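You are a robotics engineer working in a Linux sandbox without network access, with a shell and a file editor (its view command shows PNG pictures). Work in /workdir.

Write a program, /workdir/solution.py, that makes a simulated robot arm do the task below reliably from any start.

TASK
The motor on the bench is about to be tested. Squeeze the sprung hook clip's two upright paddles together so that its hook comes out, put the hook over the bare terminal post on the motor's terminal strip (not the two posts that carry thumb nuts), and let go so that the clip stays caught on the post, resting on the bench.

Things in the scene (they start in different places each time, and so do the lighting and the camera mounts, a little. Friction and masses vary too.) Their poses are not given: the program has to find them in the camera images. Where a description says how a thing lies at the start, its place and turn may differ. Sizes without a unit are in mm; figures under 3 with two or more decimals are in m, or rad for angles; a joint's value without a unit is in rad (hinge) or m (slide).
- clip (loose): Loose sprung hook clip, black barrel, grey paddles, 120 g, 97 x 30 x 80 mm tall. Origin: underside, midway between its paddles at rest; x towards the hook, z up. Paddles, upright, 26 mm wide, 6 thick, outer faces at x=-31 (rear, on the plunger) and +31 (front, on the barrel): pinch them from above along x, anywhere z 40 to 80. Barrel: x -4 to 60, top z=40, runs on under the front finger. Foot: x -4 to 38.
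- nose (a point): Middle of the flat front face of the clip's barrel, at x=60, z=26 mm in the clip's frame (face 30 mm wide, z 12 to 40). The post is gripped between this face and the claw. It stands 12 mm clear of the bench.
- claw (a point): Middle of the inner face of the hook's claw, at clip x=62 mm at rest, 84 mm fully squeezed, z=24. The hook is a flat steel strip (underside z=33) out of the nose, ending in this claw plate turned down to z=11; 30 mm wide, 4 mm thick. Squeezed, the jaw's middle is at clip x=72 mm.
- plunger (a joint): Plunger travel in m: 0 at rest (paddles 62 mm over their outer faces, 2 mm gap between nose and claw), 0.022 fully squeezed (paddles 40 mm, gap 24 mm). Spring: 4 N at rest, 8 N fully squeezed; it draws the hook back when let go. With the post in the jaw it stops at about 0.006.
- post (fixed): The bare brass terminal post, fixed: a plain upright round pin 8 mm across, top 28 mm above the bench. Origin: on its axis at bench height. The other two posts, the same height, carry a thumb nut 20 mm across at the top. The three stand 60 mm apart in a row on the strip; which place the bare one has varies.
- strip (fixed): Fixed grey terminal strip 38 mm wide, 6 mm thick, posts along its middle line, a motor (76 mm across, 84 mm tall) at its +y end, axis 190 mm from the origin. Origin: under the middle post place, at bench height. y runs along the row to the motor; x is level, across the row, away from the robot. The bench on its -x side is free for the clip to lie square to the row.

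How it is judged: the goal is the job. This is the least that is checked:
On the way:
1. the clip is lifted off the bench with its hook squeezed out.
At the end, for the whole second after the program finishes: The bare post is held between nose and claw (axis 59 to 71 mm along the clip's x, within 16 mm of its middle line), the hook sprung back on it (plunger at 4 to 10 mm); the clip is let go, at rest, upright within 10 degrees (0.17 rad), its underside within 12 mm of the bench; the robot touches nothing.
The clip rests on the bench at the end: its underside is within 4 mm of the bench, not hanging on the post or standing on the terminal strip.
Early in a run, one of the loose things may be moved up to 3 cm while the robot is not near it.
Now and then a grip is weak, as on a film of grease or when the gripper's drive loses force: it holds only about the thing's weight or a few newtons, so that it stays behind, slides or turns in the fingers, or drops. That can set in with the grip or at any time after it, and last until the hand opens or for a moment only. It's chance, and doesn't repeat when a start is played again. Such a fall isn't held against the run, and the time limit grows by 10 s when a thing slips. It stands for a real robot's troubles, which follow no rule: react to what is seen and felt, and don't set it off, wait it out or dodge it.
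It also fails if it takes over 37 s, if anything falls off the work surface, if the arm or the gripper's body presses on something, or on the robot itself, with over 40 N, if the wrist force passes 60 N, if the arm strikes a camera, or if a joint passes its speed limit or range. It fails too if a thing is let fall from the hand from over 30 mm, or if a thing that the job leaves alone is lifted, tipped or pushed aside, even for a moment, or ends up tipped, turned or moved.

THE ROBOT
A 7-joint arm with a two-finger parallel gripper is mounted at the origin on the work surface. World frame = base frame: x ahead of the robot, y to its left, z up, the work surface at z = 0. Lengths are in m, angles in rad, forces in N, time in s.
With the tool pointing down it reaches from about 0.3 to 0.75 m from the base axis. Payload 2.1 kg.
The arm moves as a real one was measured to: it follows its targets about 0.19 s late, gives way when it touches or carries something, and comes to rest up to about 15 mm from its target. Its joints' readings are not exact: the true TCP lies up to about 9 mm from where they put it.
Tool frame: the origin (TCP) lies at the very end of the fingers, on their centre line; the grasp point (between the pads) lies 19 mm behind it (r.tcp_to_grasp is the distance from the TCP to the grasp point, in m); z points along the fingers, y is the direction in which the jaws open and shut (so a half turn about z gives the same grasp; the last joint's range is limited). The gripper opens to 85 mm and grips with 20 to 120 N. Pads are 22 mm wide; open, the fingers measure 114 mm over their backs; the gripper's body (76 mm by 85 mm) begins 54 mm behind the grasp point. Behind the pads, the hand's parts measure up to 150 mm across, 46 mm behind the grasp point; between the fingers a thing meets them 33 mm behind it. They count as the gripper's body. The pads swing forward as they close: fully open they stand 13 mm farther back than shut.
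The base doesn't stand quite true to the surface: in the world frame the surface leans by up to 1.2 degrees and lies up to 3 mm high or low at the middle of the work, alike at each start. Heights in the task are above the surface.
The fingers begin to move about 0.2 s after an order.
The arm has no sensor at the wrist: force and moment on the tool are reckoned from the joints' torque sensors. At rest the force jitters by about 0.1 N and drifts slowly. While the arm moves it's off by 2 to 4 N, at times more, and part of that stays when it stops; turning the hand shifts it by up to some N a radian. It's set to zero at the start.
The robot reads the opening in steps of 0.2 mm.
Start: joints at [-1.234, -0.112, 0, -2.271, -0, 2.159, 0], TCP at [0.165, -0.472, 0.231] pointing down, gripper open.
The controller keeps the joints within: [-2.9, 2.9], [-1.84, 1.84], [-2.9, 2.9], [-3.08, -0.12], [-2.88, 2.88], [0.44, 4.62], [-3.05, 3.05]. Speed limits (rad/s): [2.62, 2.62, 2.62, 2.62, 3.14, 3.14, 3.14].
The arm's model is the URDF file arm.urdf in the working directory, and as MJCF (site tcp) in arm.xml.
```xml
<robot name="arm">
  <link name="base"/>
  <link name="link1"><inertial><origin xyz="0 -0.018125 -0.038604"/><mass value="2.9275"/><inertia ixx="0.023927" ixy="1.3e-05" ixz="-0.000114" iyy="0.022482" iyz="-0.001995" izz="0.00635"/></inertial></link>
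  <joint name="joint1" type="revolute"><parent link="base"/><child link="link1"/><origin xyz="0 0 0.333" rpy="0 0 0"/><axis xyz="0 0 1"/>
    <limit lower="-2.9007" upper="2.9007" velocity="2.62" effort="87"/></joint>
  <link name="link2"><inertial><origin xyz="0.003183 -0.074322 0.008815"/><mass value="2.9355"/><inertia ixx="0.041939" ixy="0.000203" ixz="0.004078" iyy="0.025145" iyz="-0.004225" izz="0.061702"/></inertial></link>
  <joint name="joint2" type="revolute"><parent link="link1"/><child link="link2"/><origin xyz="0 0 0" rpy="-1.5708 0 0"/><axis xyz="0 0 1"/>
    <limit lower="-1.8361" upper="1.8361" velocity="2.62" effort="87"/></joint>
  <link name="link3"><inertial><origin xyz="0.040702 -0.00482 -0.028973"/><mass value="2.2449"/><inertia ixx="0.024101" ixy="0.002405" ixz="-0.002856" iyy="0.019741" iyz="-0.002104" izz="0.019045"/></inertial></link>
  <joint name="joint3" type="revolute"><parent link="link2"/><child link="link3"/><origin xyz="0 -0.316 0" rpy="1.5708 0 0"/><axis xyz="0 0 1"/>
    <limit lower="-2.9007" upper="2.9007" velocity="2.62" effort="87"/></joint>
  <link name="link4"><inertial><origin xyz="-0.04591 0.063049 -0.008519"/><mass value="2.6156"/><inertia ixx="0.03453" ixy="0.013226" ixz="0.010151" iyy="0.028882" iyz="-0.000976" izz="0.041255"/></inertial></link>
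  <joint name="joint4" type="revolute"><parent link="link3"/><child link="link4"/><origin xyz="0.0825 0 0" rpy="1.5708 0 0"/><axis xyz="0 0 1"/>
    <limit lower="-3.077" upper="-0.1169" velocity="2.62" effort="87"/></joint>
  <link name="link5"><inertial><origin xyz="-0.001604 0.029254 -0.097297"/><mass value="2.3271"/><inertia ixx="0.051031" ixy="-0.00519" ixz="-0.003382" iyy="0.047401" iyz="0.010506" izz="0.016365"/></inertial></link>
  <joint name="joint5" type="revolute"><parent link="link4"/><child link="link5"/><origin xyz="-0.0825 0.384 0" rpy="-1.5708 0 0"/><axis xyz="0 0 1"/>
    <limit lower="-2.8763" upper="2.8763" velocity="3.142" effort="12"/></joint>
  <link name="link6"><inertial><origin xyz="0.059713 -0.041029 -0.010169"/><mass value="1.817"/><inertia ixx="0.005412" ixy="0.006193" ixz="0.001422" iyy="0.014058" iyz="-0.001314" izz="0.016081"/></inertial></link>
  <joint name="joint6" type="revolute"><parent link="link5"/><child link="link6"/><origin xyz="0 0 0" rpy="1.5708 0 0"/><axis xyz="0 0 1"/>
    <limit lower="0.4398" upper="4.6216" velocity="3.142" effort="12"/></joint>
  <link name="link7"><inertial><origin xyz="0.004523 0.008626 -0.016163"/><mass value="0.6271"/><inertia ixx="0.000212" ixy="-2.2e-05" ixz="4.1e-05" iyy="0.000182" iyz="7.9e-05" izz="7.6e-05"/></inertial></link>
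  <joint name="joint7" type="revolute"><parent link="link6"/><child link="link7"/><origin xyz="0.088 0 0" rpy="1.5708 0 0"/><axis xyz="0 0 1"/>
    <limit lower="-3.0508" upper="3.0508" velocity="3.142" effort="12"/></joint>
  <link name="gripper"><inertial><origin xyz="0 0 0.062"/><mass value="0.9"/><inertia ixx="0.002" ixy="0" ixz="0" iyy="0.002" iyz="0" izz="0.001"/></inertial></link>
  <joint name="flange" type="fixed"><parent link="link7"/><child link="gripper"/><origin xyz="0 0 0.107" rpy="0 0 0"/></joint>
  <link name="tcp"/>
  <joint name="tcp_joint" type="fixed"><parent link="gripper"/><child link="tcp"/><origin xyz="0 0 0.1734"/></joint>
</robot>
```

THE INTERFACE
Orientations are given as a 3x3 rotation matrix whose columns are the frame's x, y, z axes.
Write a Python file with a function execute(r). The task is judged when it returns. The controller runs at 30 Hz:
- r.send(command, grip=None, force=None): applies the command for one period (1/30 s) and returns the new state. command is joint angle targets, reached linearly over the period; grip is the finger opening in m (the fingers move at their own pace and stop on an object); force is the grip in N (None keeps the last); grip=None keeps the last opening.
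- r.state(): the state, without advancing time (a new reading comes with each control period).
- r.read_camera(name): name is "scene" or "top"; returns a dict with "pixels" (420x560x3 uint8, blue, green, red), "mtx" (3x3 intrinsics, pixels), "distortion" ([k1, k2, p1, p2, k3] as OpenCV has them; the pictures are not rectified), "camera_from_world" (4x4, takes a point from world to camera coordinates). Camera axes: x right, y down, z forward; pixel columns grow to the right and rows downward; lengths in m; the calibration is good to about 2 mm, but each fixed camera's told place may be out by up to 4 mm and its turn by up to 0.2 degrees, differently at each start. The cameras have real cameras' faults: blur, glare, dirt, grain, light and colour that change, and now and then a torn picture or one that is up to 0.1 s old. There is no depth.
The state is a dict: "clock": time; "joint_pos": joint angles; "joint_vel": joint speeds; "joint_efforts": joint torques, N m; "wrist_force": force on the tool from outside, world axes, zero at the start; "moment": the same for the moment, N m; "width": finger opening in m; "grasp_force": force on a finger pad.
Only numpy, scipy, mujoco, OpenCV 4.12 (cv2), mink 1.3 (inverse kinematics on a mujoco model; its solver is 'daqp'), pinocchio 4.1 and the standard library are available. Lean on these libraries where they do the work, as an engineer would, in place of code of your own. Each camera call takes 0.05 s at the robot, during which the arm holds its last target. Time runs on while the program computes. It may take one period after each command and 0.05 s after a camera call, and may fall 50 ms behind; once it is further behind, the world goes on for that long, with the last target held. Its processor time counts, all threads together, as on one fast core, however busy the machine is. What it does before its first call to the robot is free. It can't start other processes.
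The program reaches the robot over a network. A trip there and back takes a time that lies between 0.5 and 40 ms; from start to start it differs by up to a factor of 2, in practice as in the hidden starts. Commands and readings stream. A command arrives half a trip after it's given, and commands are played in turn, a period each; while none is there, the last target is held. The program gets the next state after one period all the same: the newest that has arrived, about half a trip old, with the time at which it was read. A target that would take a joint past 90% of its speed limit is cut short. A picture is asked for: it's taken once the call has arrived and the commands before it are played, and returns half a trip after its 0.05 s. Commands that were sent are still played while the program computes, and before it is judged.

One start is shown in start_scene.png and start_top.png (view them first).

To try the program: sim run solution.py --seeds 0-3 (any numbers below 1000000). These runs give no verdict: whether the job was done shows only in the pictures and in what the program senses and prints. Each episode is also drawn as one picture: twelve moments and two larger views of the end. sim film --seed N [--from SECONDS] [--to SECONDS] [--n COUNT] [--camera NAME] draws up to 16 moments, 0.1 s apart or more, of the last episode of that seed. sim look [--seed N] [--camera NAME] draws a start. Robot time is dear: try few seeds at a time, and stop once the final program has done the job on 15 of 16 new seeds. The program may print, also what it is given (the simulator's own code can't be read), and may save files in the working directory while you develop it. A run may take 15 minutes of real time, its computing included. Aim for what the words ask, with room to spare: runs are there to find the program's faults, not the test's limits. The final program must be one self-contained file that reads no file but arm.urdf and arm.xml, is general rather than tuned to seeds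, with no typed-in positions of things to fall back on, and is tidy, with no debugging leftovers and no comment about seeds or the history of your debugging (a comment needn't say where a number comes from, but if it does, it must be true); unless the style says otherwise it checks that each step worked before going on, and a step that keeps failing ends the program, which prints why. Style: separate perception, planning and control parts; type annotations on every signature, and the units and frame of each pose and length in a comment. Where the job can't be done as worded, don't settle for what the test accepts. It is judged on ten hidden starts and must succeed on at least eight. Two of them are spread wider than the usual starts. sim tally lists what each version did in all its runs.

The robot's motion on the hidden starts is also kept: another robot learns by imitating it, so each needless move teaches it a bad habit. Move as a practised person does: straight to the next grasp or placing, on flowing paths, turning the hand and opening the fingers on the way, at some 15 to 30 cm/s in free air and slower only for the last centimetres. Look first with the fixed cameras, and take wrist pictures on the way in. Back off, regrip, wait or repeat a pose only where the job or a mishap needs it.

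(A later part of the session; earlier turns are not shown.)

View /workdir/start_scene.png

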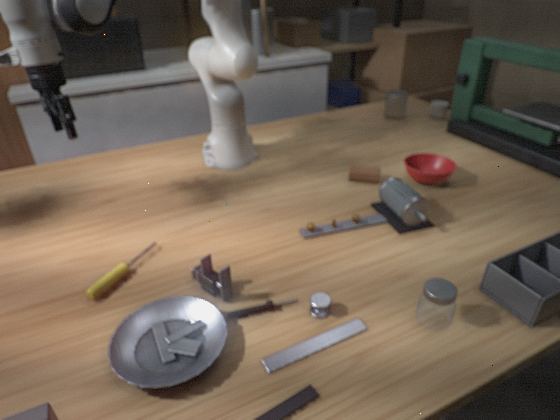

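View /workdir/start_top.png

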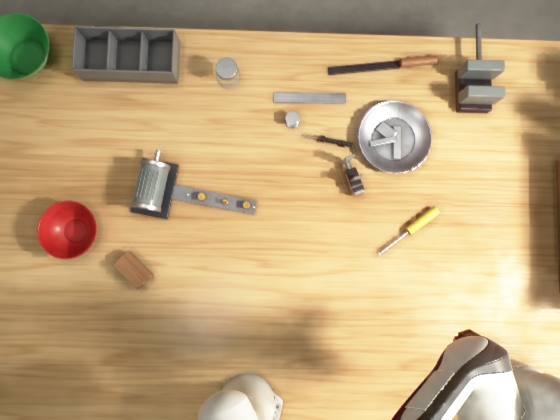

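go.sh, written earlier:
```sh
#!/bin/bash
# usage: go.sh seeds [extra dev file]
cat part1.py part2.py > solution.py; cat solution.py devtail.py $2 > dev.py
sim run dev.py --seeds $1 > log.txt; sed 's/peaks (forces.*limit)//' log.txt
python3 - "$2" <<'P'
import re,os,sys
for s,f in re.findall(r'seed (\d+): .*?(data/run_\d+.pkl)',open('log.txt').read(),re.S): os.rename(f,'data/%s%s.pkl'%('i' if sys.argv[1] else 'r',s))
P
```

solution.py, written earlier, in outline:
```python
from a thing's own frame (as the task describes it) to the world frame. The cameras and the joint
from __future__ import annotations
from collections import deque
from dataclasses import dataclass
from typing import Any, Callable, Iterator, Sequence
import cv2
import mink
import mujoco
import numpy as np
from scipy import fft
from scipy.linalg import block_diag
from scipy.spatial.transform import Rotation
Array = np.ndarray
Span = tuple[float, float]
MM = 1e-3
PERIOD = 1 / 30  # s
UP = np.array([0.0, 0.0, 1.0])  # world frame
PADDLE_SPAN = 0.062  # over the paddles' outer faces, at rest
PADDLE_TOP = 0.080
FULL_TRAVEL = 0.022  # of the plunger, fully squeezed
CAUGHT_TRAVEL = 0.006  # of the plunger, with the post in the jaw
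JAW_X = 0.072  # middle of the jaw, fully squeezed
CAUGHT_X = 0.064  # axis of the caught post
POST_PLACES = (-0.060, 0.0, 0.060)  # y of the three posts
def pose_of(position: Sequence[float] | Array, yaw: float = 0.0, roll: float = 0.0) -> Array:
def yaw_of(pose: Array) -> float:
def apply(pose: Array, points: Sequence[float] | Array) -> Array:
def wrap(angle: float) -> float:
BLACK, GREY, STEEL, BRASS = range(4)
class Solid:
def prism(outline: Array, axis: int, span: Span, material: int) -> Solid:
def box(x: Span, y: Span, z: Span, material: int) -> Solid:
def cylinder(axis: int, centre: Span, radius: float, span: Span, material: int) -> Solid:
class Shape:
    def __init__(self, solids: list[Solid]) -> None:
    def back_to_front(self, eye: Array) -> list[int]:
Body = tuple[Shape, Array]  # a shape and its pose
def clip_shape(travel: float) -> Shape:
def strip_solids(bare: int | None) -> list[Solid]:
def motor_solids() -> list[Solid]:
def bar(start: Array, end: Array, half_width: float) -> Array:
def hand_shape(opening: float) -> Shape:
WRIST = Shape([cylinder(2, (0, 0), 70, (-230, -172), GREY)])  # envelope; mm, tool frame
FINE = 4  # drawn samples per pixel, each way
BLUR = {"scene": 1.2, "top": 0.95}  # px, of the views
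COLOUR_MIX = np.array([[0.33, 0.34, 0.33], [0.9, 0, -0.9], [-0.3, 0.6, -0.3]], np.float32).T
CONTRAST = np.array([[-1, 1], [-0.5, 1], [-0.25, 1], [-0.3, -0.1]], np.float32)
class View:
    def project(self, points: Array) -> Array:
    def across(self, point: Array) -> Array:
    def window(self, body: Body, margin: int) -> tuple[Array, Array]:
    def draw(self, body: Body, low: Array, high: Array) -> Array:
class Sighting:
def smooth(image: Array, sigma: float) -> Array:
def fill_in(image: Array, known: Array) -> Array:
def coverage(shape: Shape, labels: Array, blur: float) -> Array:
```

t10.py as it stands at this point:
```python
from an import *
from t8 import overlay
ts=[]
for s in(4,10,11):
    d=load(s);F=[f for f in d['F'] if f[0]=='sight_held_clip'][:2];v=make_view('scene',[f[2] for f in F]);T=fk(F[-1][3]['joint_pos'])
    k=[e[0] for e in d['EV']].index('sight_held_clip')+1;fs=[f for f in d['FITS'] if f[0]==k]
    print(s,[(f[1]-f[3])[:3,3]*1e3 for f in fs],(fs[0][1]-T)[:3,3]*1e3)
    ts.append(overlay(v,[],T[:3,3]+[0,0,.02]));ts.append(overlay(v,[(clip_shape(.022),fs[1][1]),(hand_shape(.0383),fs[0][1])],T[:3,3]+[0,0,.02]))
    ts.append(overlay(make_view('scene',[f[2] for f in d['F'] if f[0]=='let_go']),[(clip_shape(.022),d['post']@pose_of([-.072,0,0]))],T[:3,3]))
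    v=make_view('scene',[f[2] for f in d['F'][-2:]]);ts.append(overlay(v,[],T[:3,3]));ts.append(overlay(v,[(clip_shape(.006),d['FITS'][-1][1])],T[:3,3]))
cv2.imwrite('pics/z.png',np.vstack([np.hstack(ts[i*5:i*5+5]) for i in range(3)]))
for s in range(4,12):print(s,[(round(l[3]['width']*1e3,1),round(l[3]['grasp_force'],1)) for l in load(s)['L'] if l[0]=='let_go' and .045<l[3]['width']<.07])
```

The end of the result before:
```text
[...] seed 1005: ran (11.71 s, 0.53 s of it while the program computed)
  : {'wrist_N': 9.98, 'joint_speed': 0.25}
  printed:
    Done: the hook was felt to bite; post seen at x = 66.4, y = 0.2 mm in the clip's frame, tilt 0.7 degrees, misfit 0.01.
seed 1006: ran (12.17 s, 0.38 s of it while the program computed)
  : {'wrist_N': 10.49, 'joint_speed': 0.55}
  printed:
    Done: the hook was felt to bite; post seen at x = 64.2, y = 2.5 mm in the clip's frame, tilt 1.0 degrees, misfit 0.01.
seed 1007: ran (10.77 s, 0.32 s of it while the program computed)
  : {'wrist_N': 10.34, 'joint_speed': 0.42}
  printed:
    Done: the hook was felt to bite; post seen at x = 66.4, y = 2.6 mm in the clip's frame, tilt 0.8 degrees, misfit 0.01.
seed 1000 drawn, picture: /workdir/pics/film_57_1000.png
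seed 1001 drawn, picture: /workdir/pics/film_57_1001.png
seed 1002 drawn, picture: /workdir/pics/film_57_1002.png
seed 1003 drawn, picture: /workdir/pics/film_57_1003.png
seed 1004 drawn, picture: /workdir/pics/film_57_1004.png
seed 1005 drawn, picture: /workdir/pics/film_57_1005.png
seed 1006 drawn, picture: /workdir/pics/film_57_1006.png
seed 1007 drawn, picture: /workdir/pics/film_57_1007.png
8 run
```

```bash
cd /workdir; sed -i '/^PADDLE_TOP = /d' part1.py; cat part1.py part2.py > solution.py; sim run solution.py --seeds 1008-1015 | sed 's/peaks (forces.*limit)//' | grep -v drawn; python3 - <<'E'
import cv2,glob,numpy as np
ts=[]
for s in range(1000,1016):
    im=cv2.imread(glob.glob('pics/film_*_%d.png'%s)[0])[830:990,880:1120];im=cv2.resize(im,None,fx=2.1,fy=2.1,interpolation=cv2.INTER_CUBIC);im=cv2.convertScaleAbs(im,alpha=1.25);cv2.putText(im,str(s),(4,18),0,.6,(255,255,255));ts.append(im)
cv2.imwrite('pics/z.png',np.vstack([np.hstack(ts[i*4:i*4+4]) for i in range(4)]))
E
sim tally
```

View /workdir/pics/z.png

View /workdir/pics/film_57_1002.png

```text
seed 1008: ran (11.62 s, 0.34 s of it while the program computed)
  : {'wrist_N': 10.71, 'joint_speed': 0.36}
  printed:
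    Done: the hook was felt to bite; post seen at x = 64.0, y = 4.2 mm in the clip's frame, tilt 1.6 degrees, misfit 0.03.
seed 1009: ran (12.52 s, 0.38 s of it while the program computed)
  : {'wrist_N': 11.71, 'joint_speed': 0.68}
  printed:
    Done: the hook was felt to bite; post seen at x = 66.5, y = 5.1 mm in the clip's frame, tilt 1.5 degrees, misfit 0.01.
seed 1010: ran (11.47 s, 0.39 s of it while the program computed)
  : {'wrist_N': 10.77, 'joint_speed': 0.27}
  printed:
    Done: the hook was felt to bite; post seen at x = 64.3, y = 5.4 mm in the clip's frame, tilt 0.5 degrees, misfit 0.07.
seed 1011: ran (12.02 s, 0.38 s of it while the program computed)
  : {'wrist_N': 10.23, 'joint_speed': 0.25}
  printed:
    Done: the hook was felt to bite; post seen at x = 63.8, y = 2.2 mm in the clip's frame, tilt 3.3 degrees, misfit 0.04.
seed 1012: ran (11.74 s, 0.3 s of it while the program computed)
  : {'wrist_N': 10.98, 'joint_speed': 0.57}
  printed:
    Done: the hook was felt to bite; post seen at x = 67.1, y = 4.7 mm in the clip's frame, tilt 1.5 degrees, misfit 0.02.
seed 1013: ran (11.3 s, 0.38 s of it while the program computed)
  : {'wrist_N': 10.7, 'joint_speed': 0.67}
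  printed:
    Done: the hook was felt to bite; post seen at x = 66.0, y = -1.4 mm in the clip's frame, tilt 0.6 degrees, misfit 0.01.
seed 1014: ran (11.24 s, 0.46 s of it while the program computed)
  : {'wrist_N': 10.59, 'joint_speed': 0.25}
  printed:
    Done: the hook was felt to bite; post seen at x = 63.7, y = -6.5 mm in the clip's frame, tilt 0.7 degrees, misfit 0.05.
seed 1015: ran (12.15 s, 0.4 s of it while the program computed)
  : {'wrist_N': 11.0, 'joint_speed': 0.43}
  printed:
    Done: the hook was felt to bite; post seen at x = 67.5, y = 1.5 mm in the clip's frame, tilt 1.4 degrees, misfit 0.01.
8 run
version 1, cap.py: 2 runs, on seeds 0-1; peak wrist force 0 N, highest fall 0 mm, largest shift of a thing to be left alone 0 mm
version 2, cap.py: 14 runs, on seeds 2-15; peak wrist force 0 N, highest fall 0 mm, largest shift of a thing to be left alone 0 mm
version 3, probe.py: 3 runs, on seeds 0-2; peak wrist force 9 N, highest fall 0 mm, largest shift of a thing to be left alone 0 mm
version 4, dev.py: 4 runs, on seeds 0-3; peak wrist force 12 N, highest fall 0 mm, largest shift of a thing to be left alone 0 mm
version 5, dev.py: 8 runs, on seeds 4-11; peak wrist force 10 N, highest fall 0 mm, largest shift of a thing to be left alone 0 mm
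version 6, dev.py: 8 runs, on seeds 4,16-22; peak wrist force 13 N, highest fall 0 mm, largest shift of a thing to be left alone 0 mm
version 7, dev.py: 6 runs, on seeds 0-3,5,7; peak wrist force 104 N, highest fall 13 mm, largest shift of a thing to be left alone 0 mm
version 8, dev.py: 4 runs, on seeds 0-1,3,5; peak wrist force 11 N, highest fall 27 mm, largest shift of a thing to be left alone 0 mm
version 9, solution.py: 8 runs, on seeds 1000-1007; peak wrist force 12 N, highest fall 0 mm, largest shift of a thing to be left alone 0 mm
version 10, solution.py as it stands: 8 runs, on seeds 1008-1015; peak wrist force 12 N, highest fall 0 mm, largest shift of a thing to be left alone 10 mm
```

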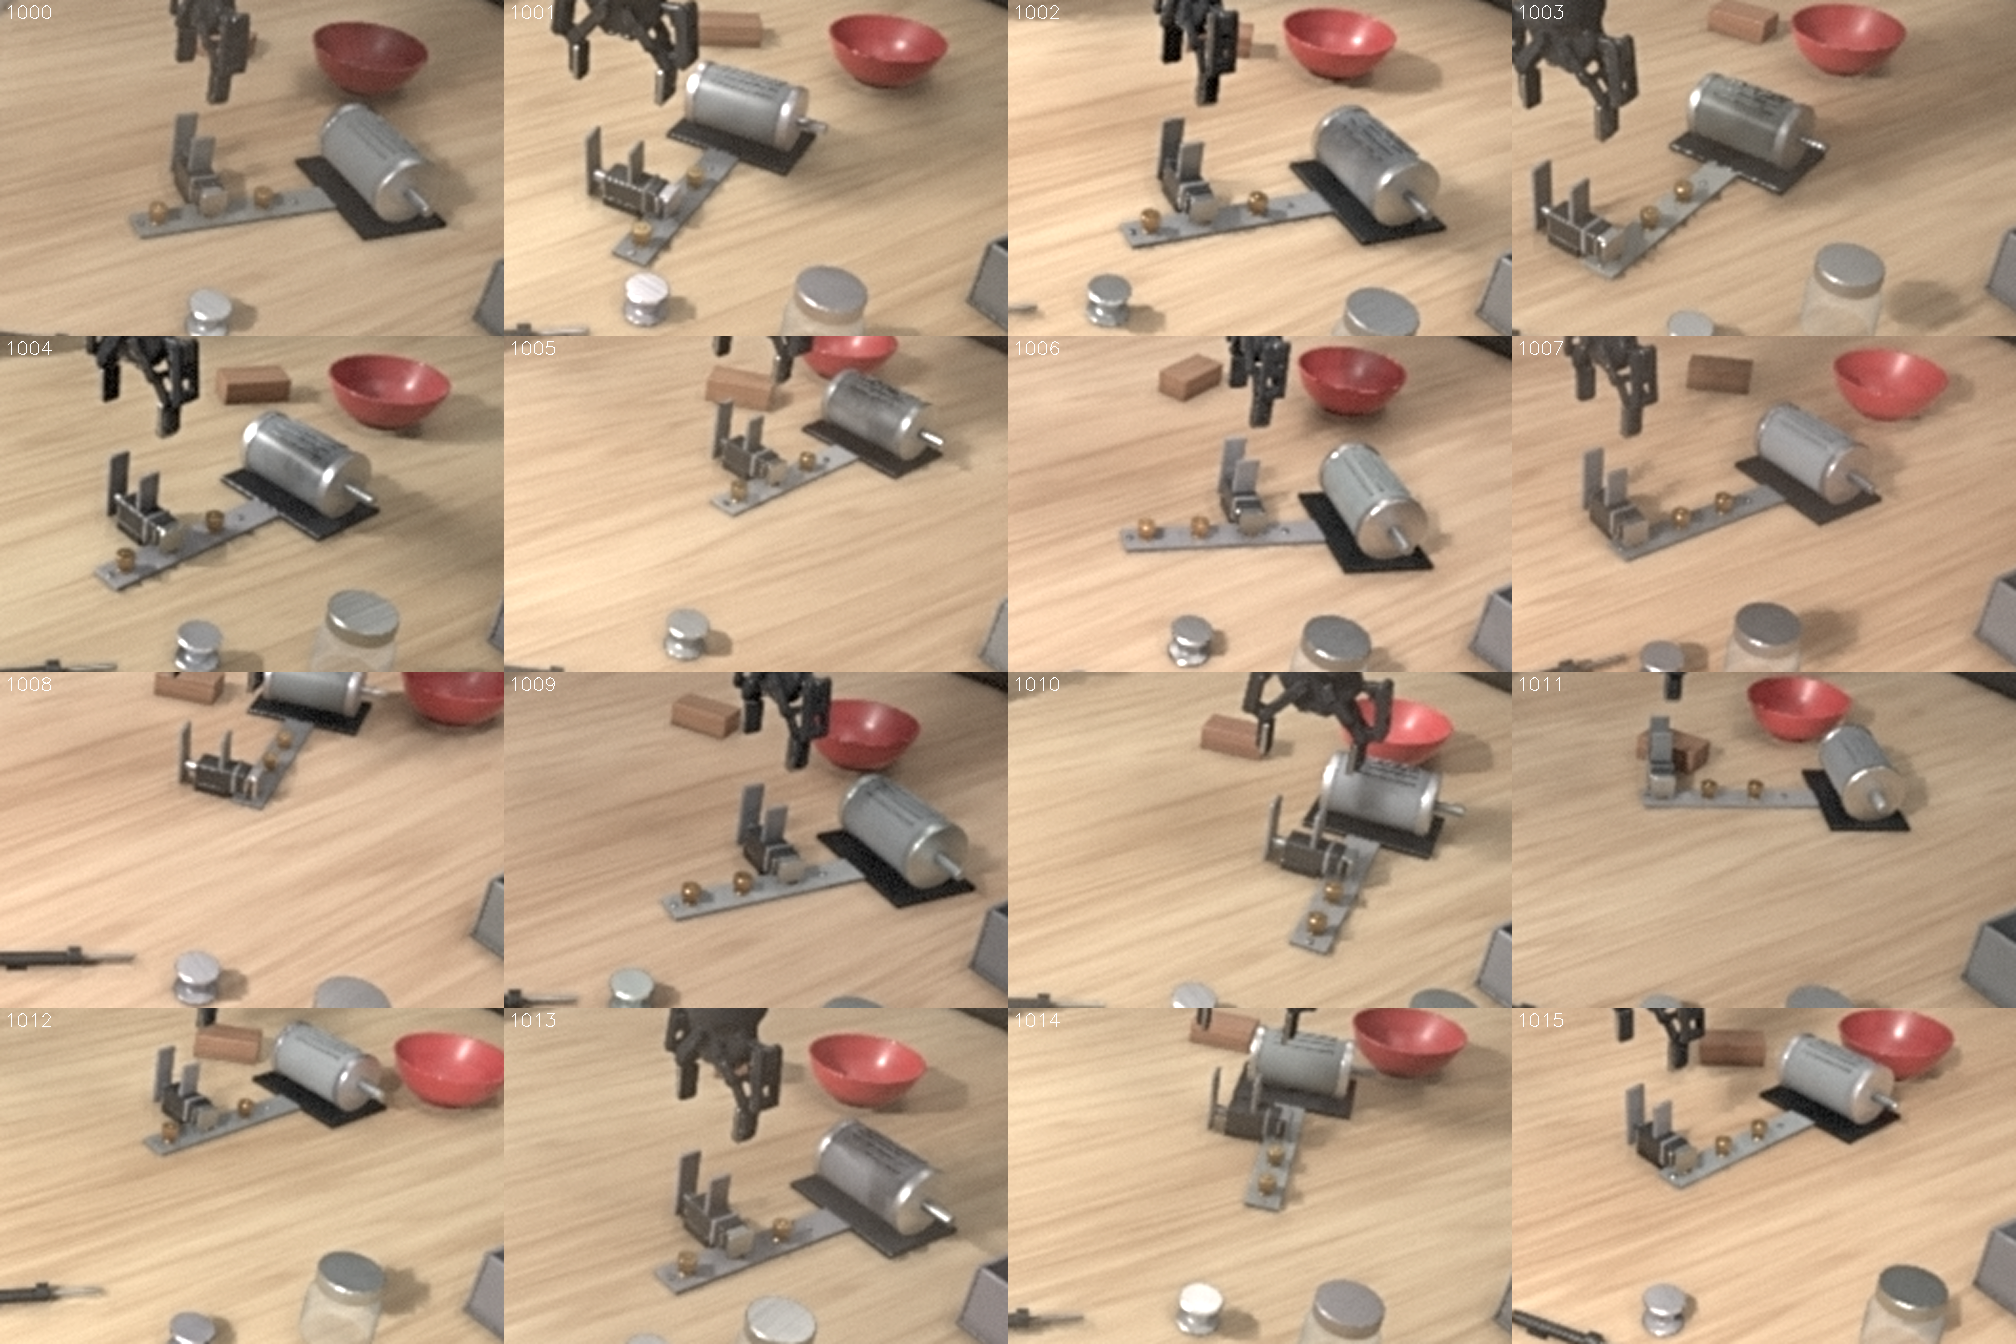

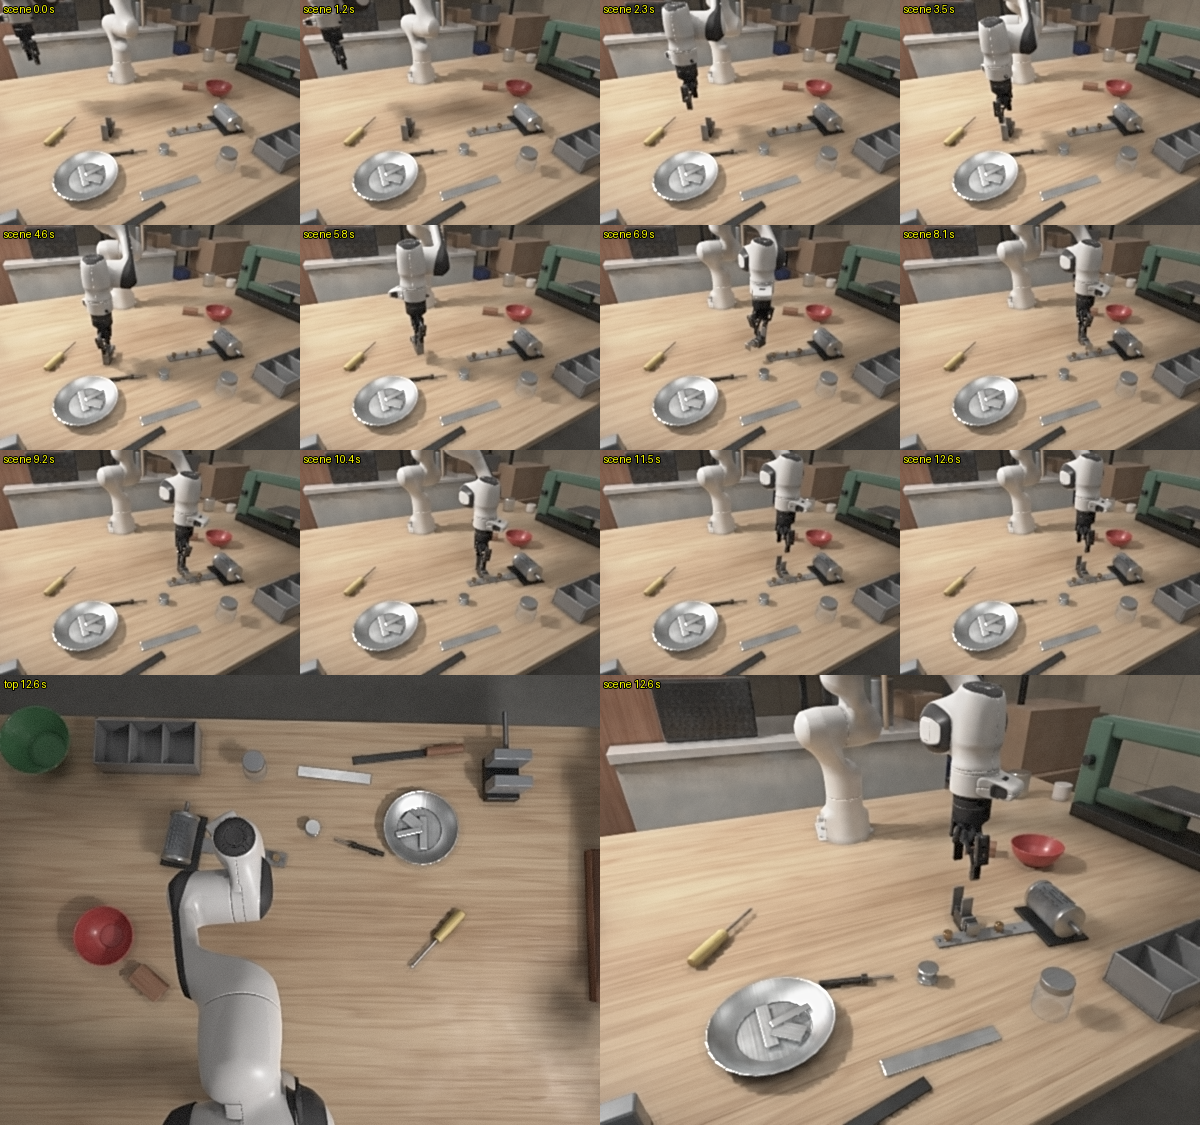

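```bash
cd /workdir; sim film --seed 1011 --from 6.5 --to 11 --n 12 --camera scene; sim look --seed 1011 --camera top; sim film --seed 1011 --from 7 --to 11 --n 4 --camera top; ls -t pics | head -4; cp pics/$(ls -t pics | sed -n 3p) a.png; cp pics/$(ls -t pics | sed -n 2p) b.png; cp pics/$(ls -t pics | sed -n 1p) c.png
```

View /workdir/a.png

View /workdir/b.png

View /workdir/c.png

```text
picture: /workdir/pics/part_0_1011.png
picture: /workdir/pics/look_2.png
picture: /workdir/pics/part_1_1011.png
part_1_1011.png
look_2.png
part_0_1011.png
z.png
```

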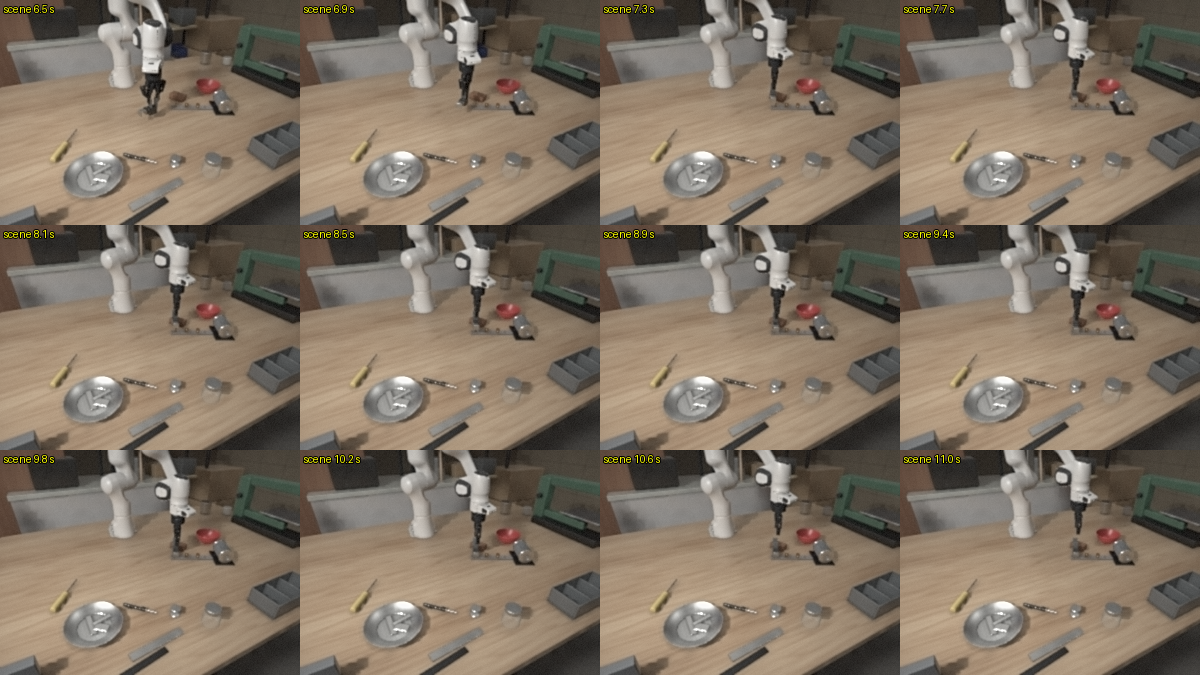

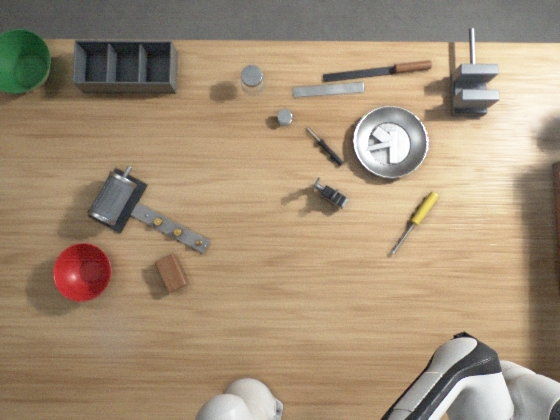

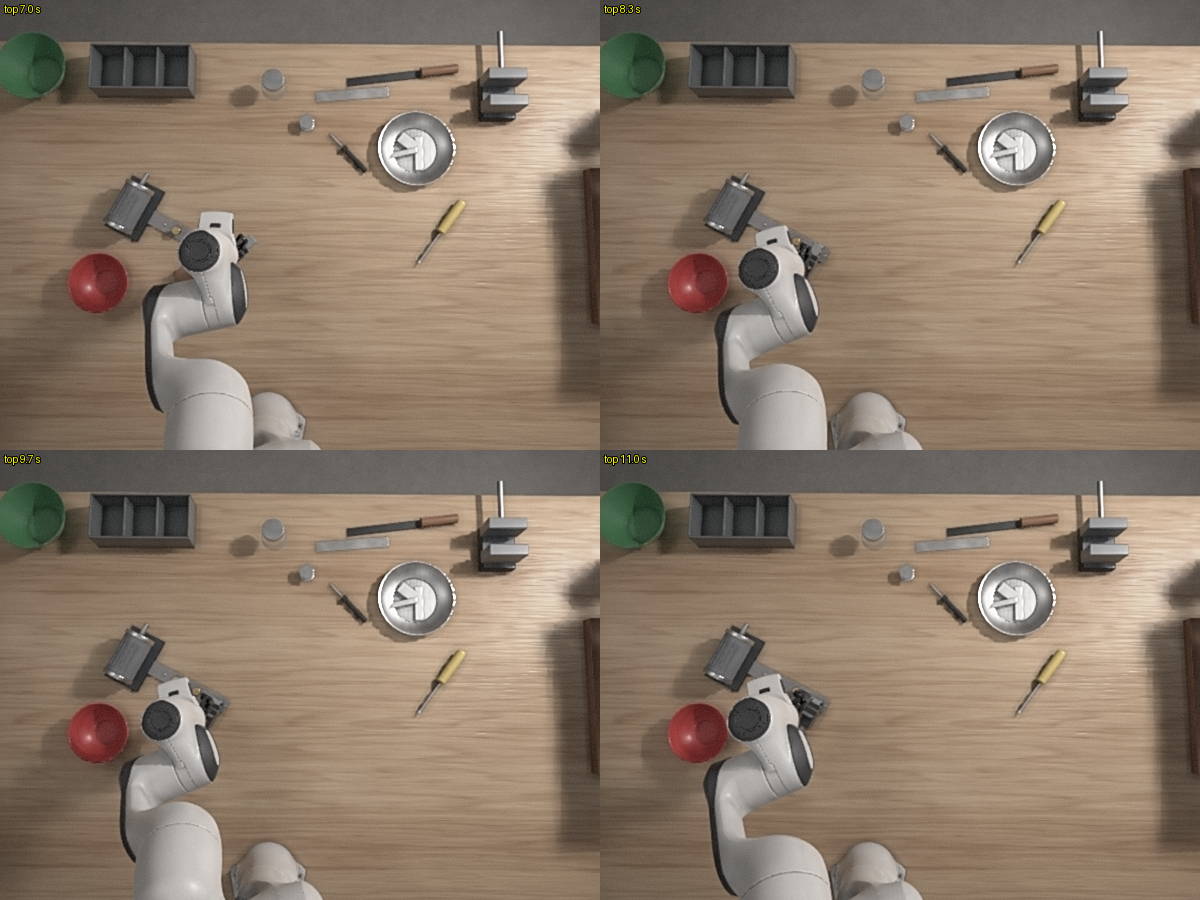

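```bash
cd /workdir; for s in $(seq 1008 1015); do sim film --seed $s --from 0 --to 11.1 --n 2 --camera scene; done | awk '{print $2}' > fl.txt; python3 - <<'E'
import cv2,numpy as np
ts=[]
for s,f in zip(range(1008,1016),open('fl.txt').read().split()):
    im=cv2.imread(f);w=im.shape[1]//2;a,b=im[:,:w],im[:,w:]
    d=np.abs(cv2.GaussianBlur(a.astype('f4')-b,(0,0),1.2)).max(2);o=a.copy();o[d>22]=o[d>22]*.4+np.array([153,0,153]);cv2.putText(o,str(s),(100,40),0,.8,(255,255,255),2);ts.append(o)
    if s==1011:z=cv2.resize(np.vstack([a[165:232,300:480],b[165:232,300:480]]),a.shape[1::-1],interpolation=cv2.INTER_CUBIC)
ts.append(z);cv2.imwrite('pics/z.png',np.vstack([np.hstack(ts[i*3:i*3+3]) for i in range(3)]))
E
```

View /workdir/pics/z.png

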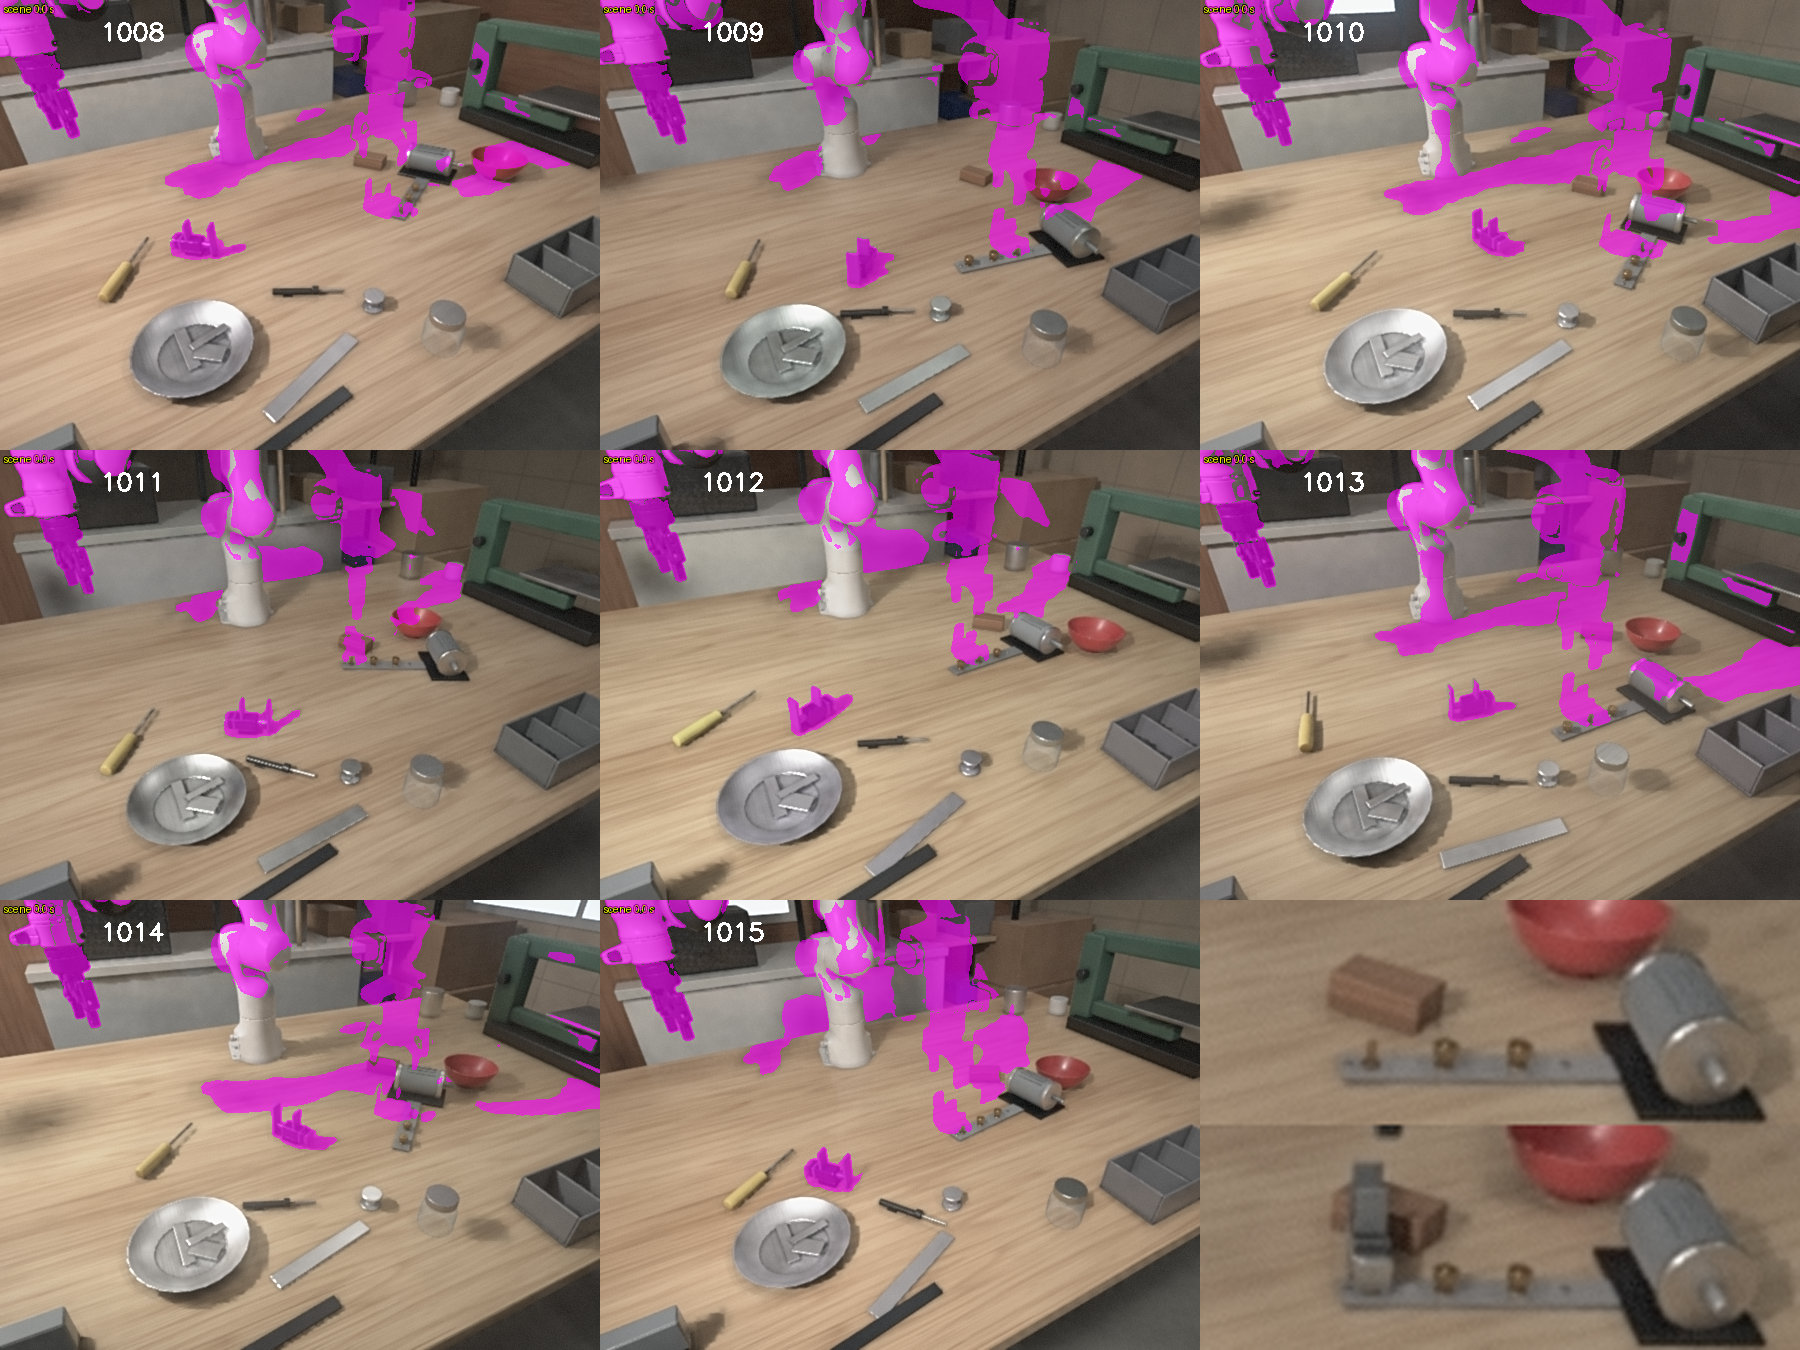

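```bash
cd /workdir; mkdir -p dev; mv an.py cap.py dev.py devtail.py inj.py part1.py part2.py per.py plant.py probe.py probe_tail.py tune.py t[0-9]*.py z.py z2.py go.sh log.txt o1.txt o2.txt fl.txt a.png b.png c.png data dev/; ls; grep -niE "seed|debug|pickle|open\(['\"]" solution.py; python3 -B -c "import solution"; sim tally | tail -2
```

```text
arm.urdf
arm.xml
dev
pics
solution.py
start_scene.png
start_top.png
version 9, solution.py: 8 runs, on seeds 1000-1007; peak wrist force 12 N, highest fall 0 mm, largest shift of a thing to be left alone 0 mm
version 10, solution.py as it stands: 8 runs, on seeds 1008-1015; peak wrist force 12 N, highest fall 0 mm, largest shift of a thing to be left alone 10 mm
```

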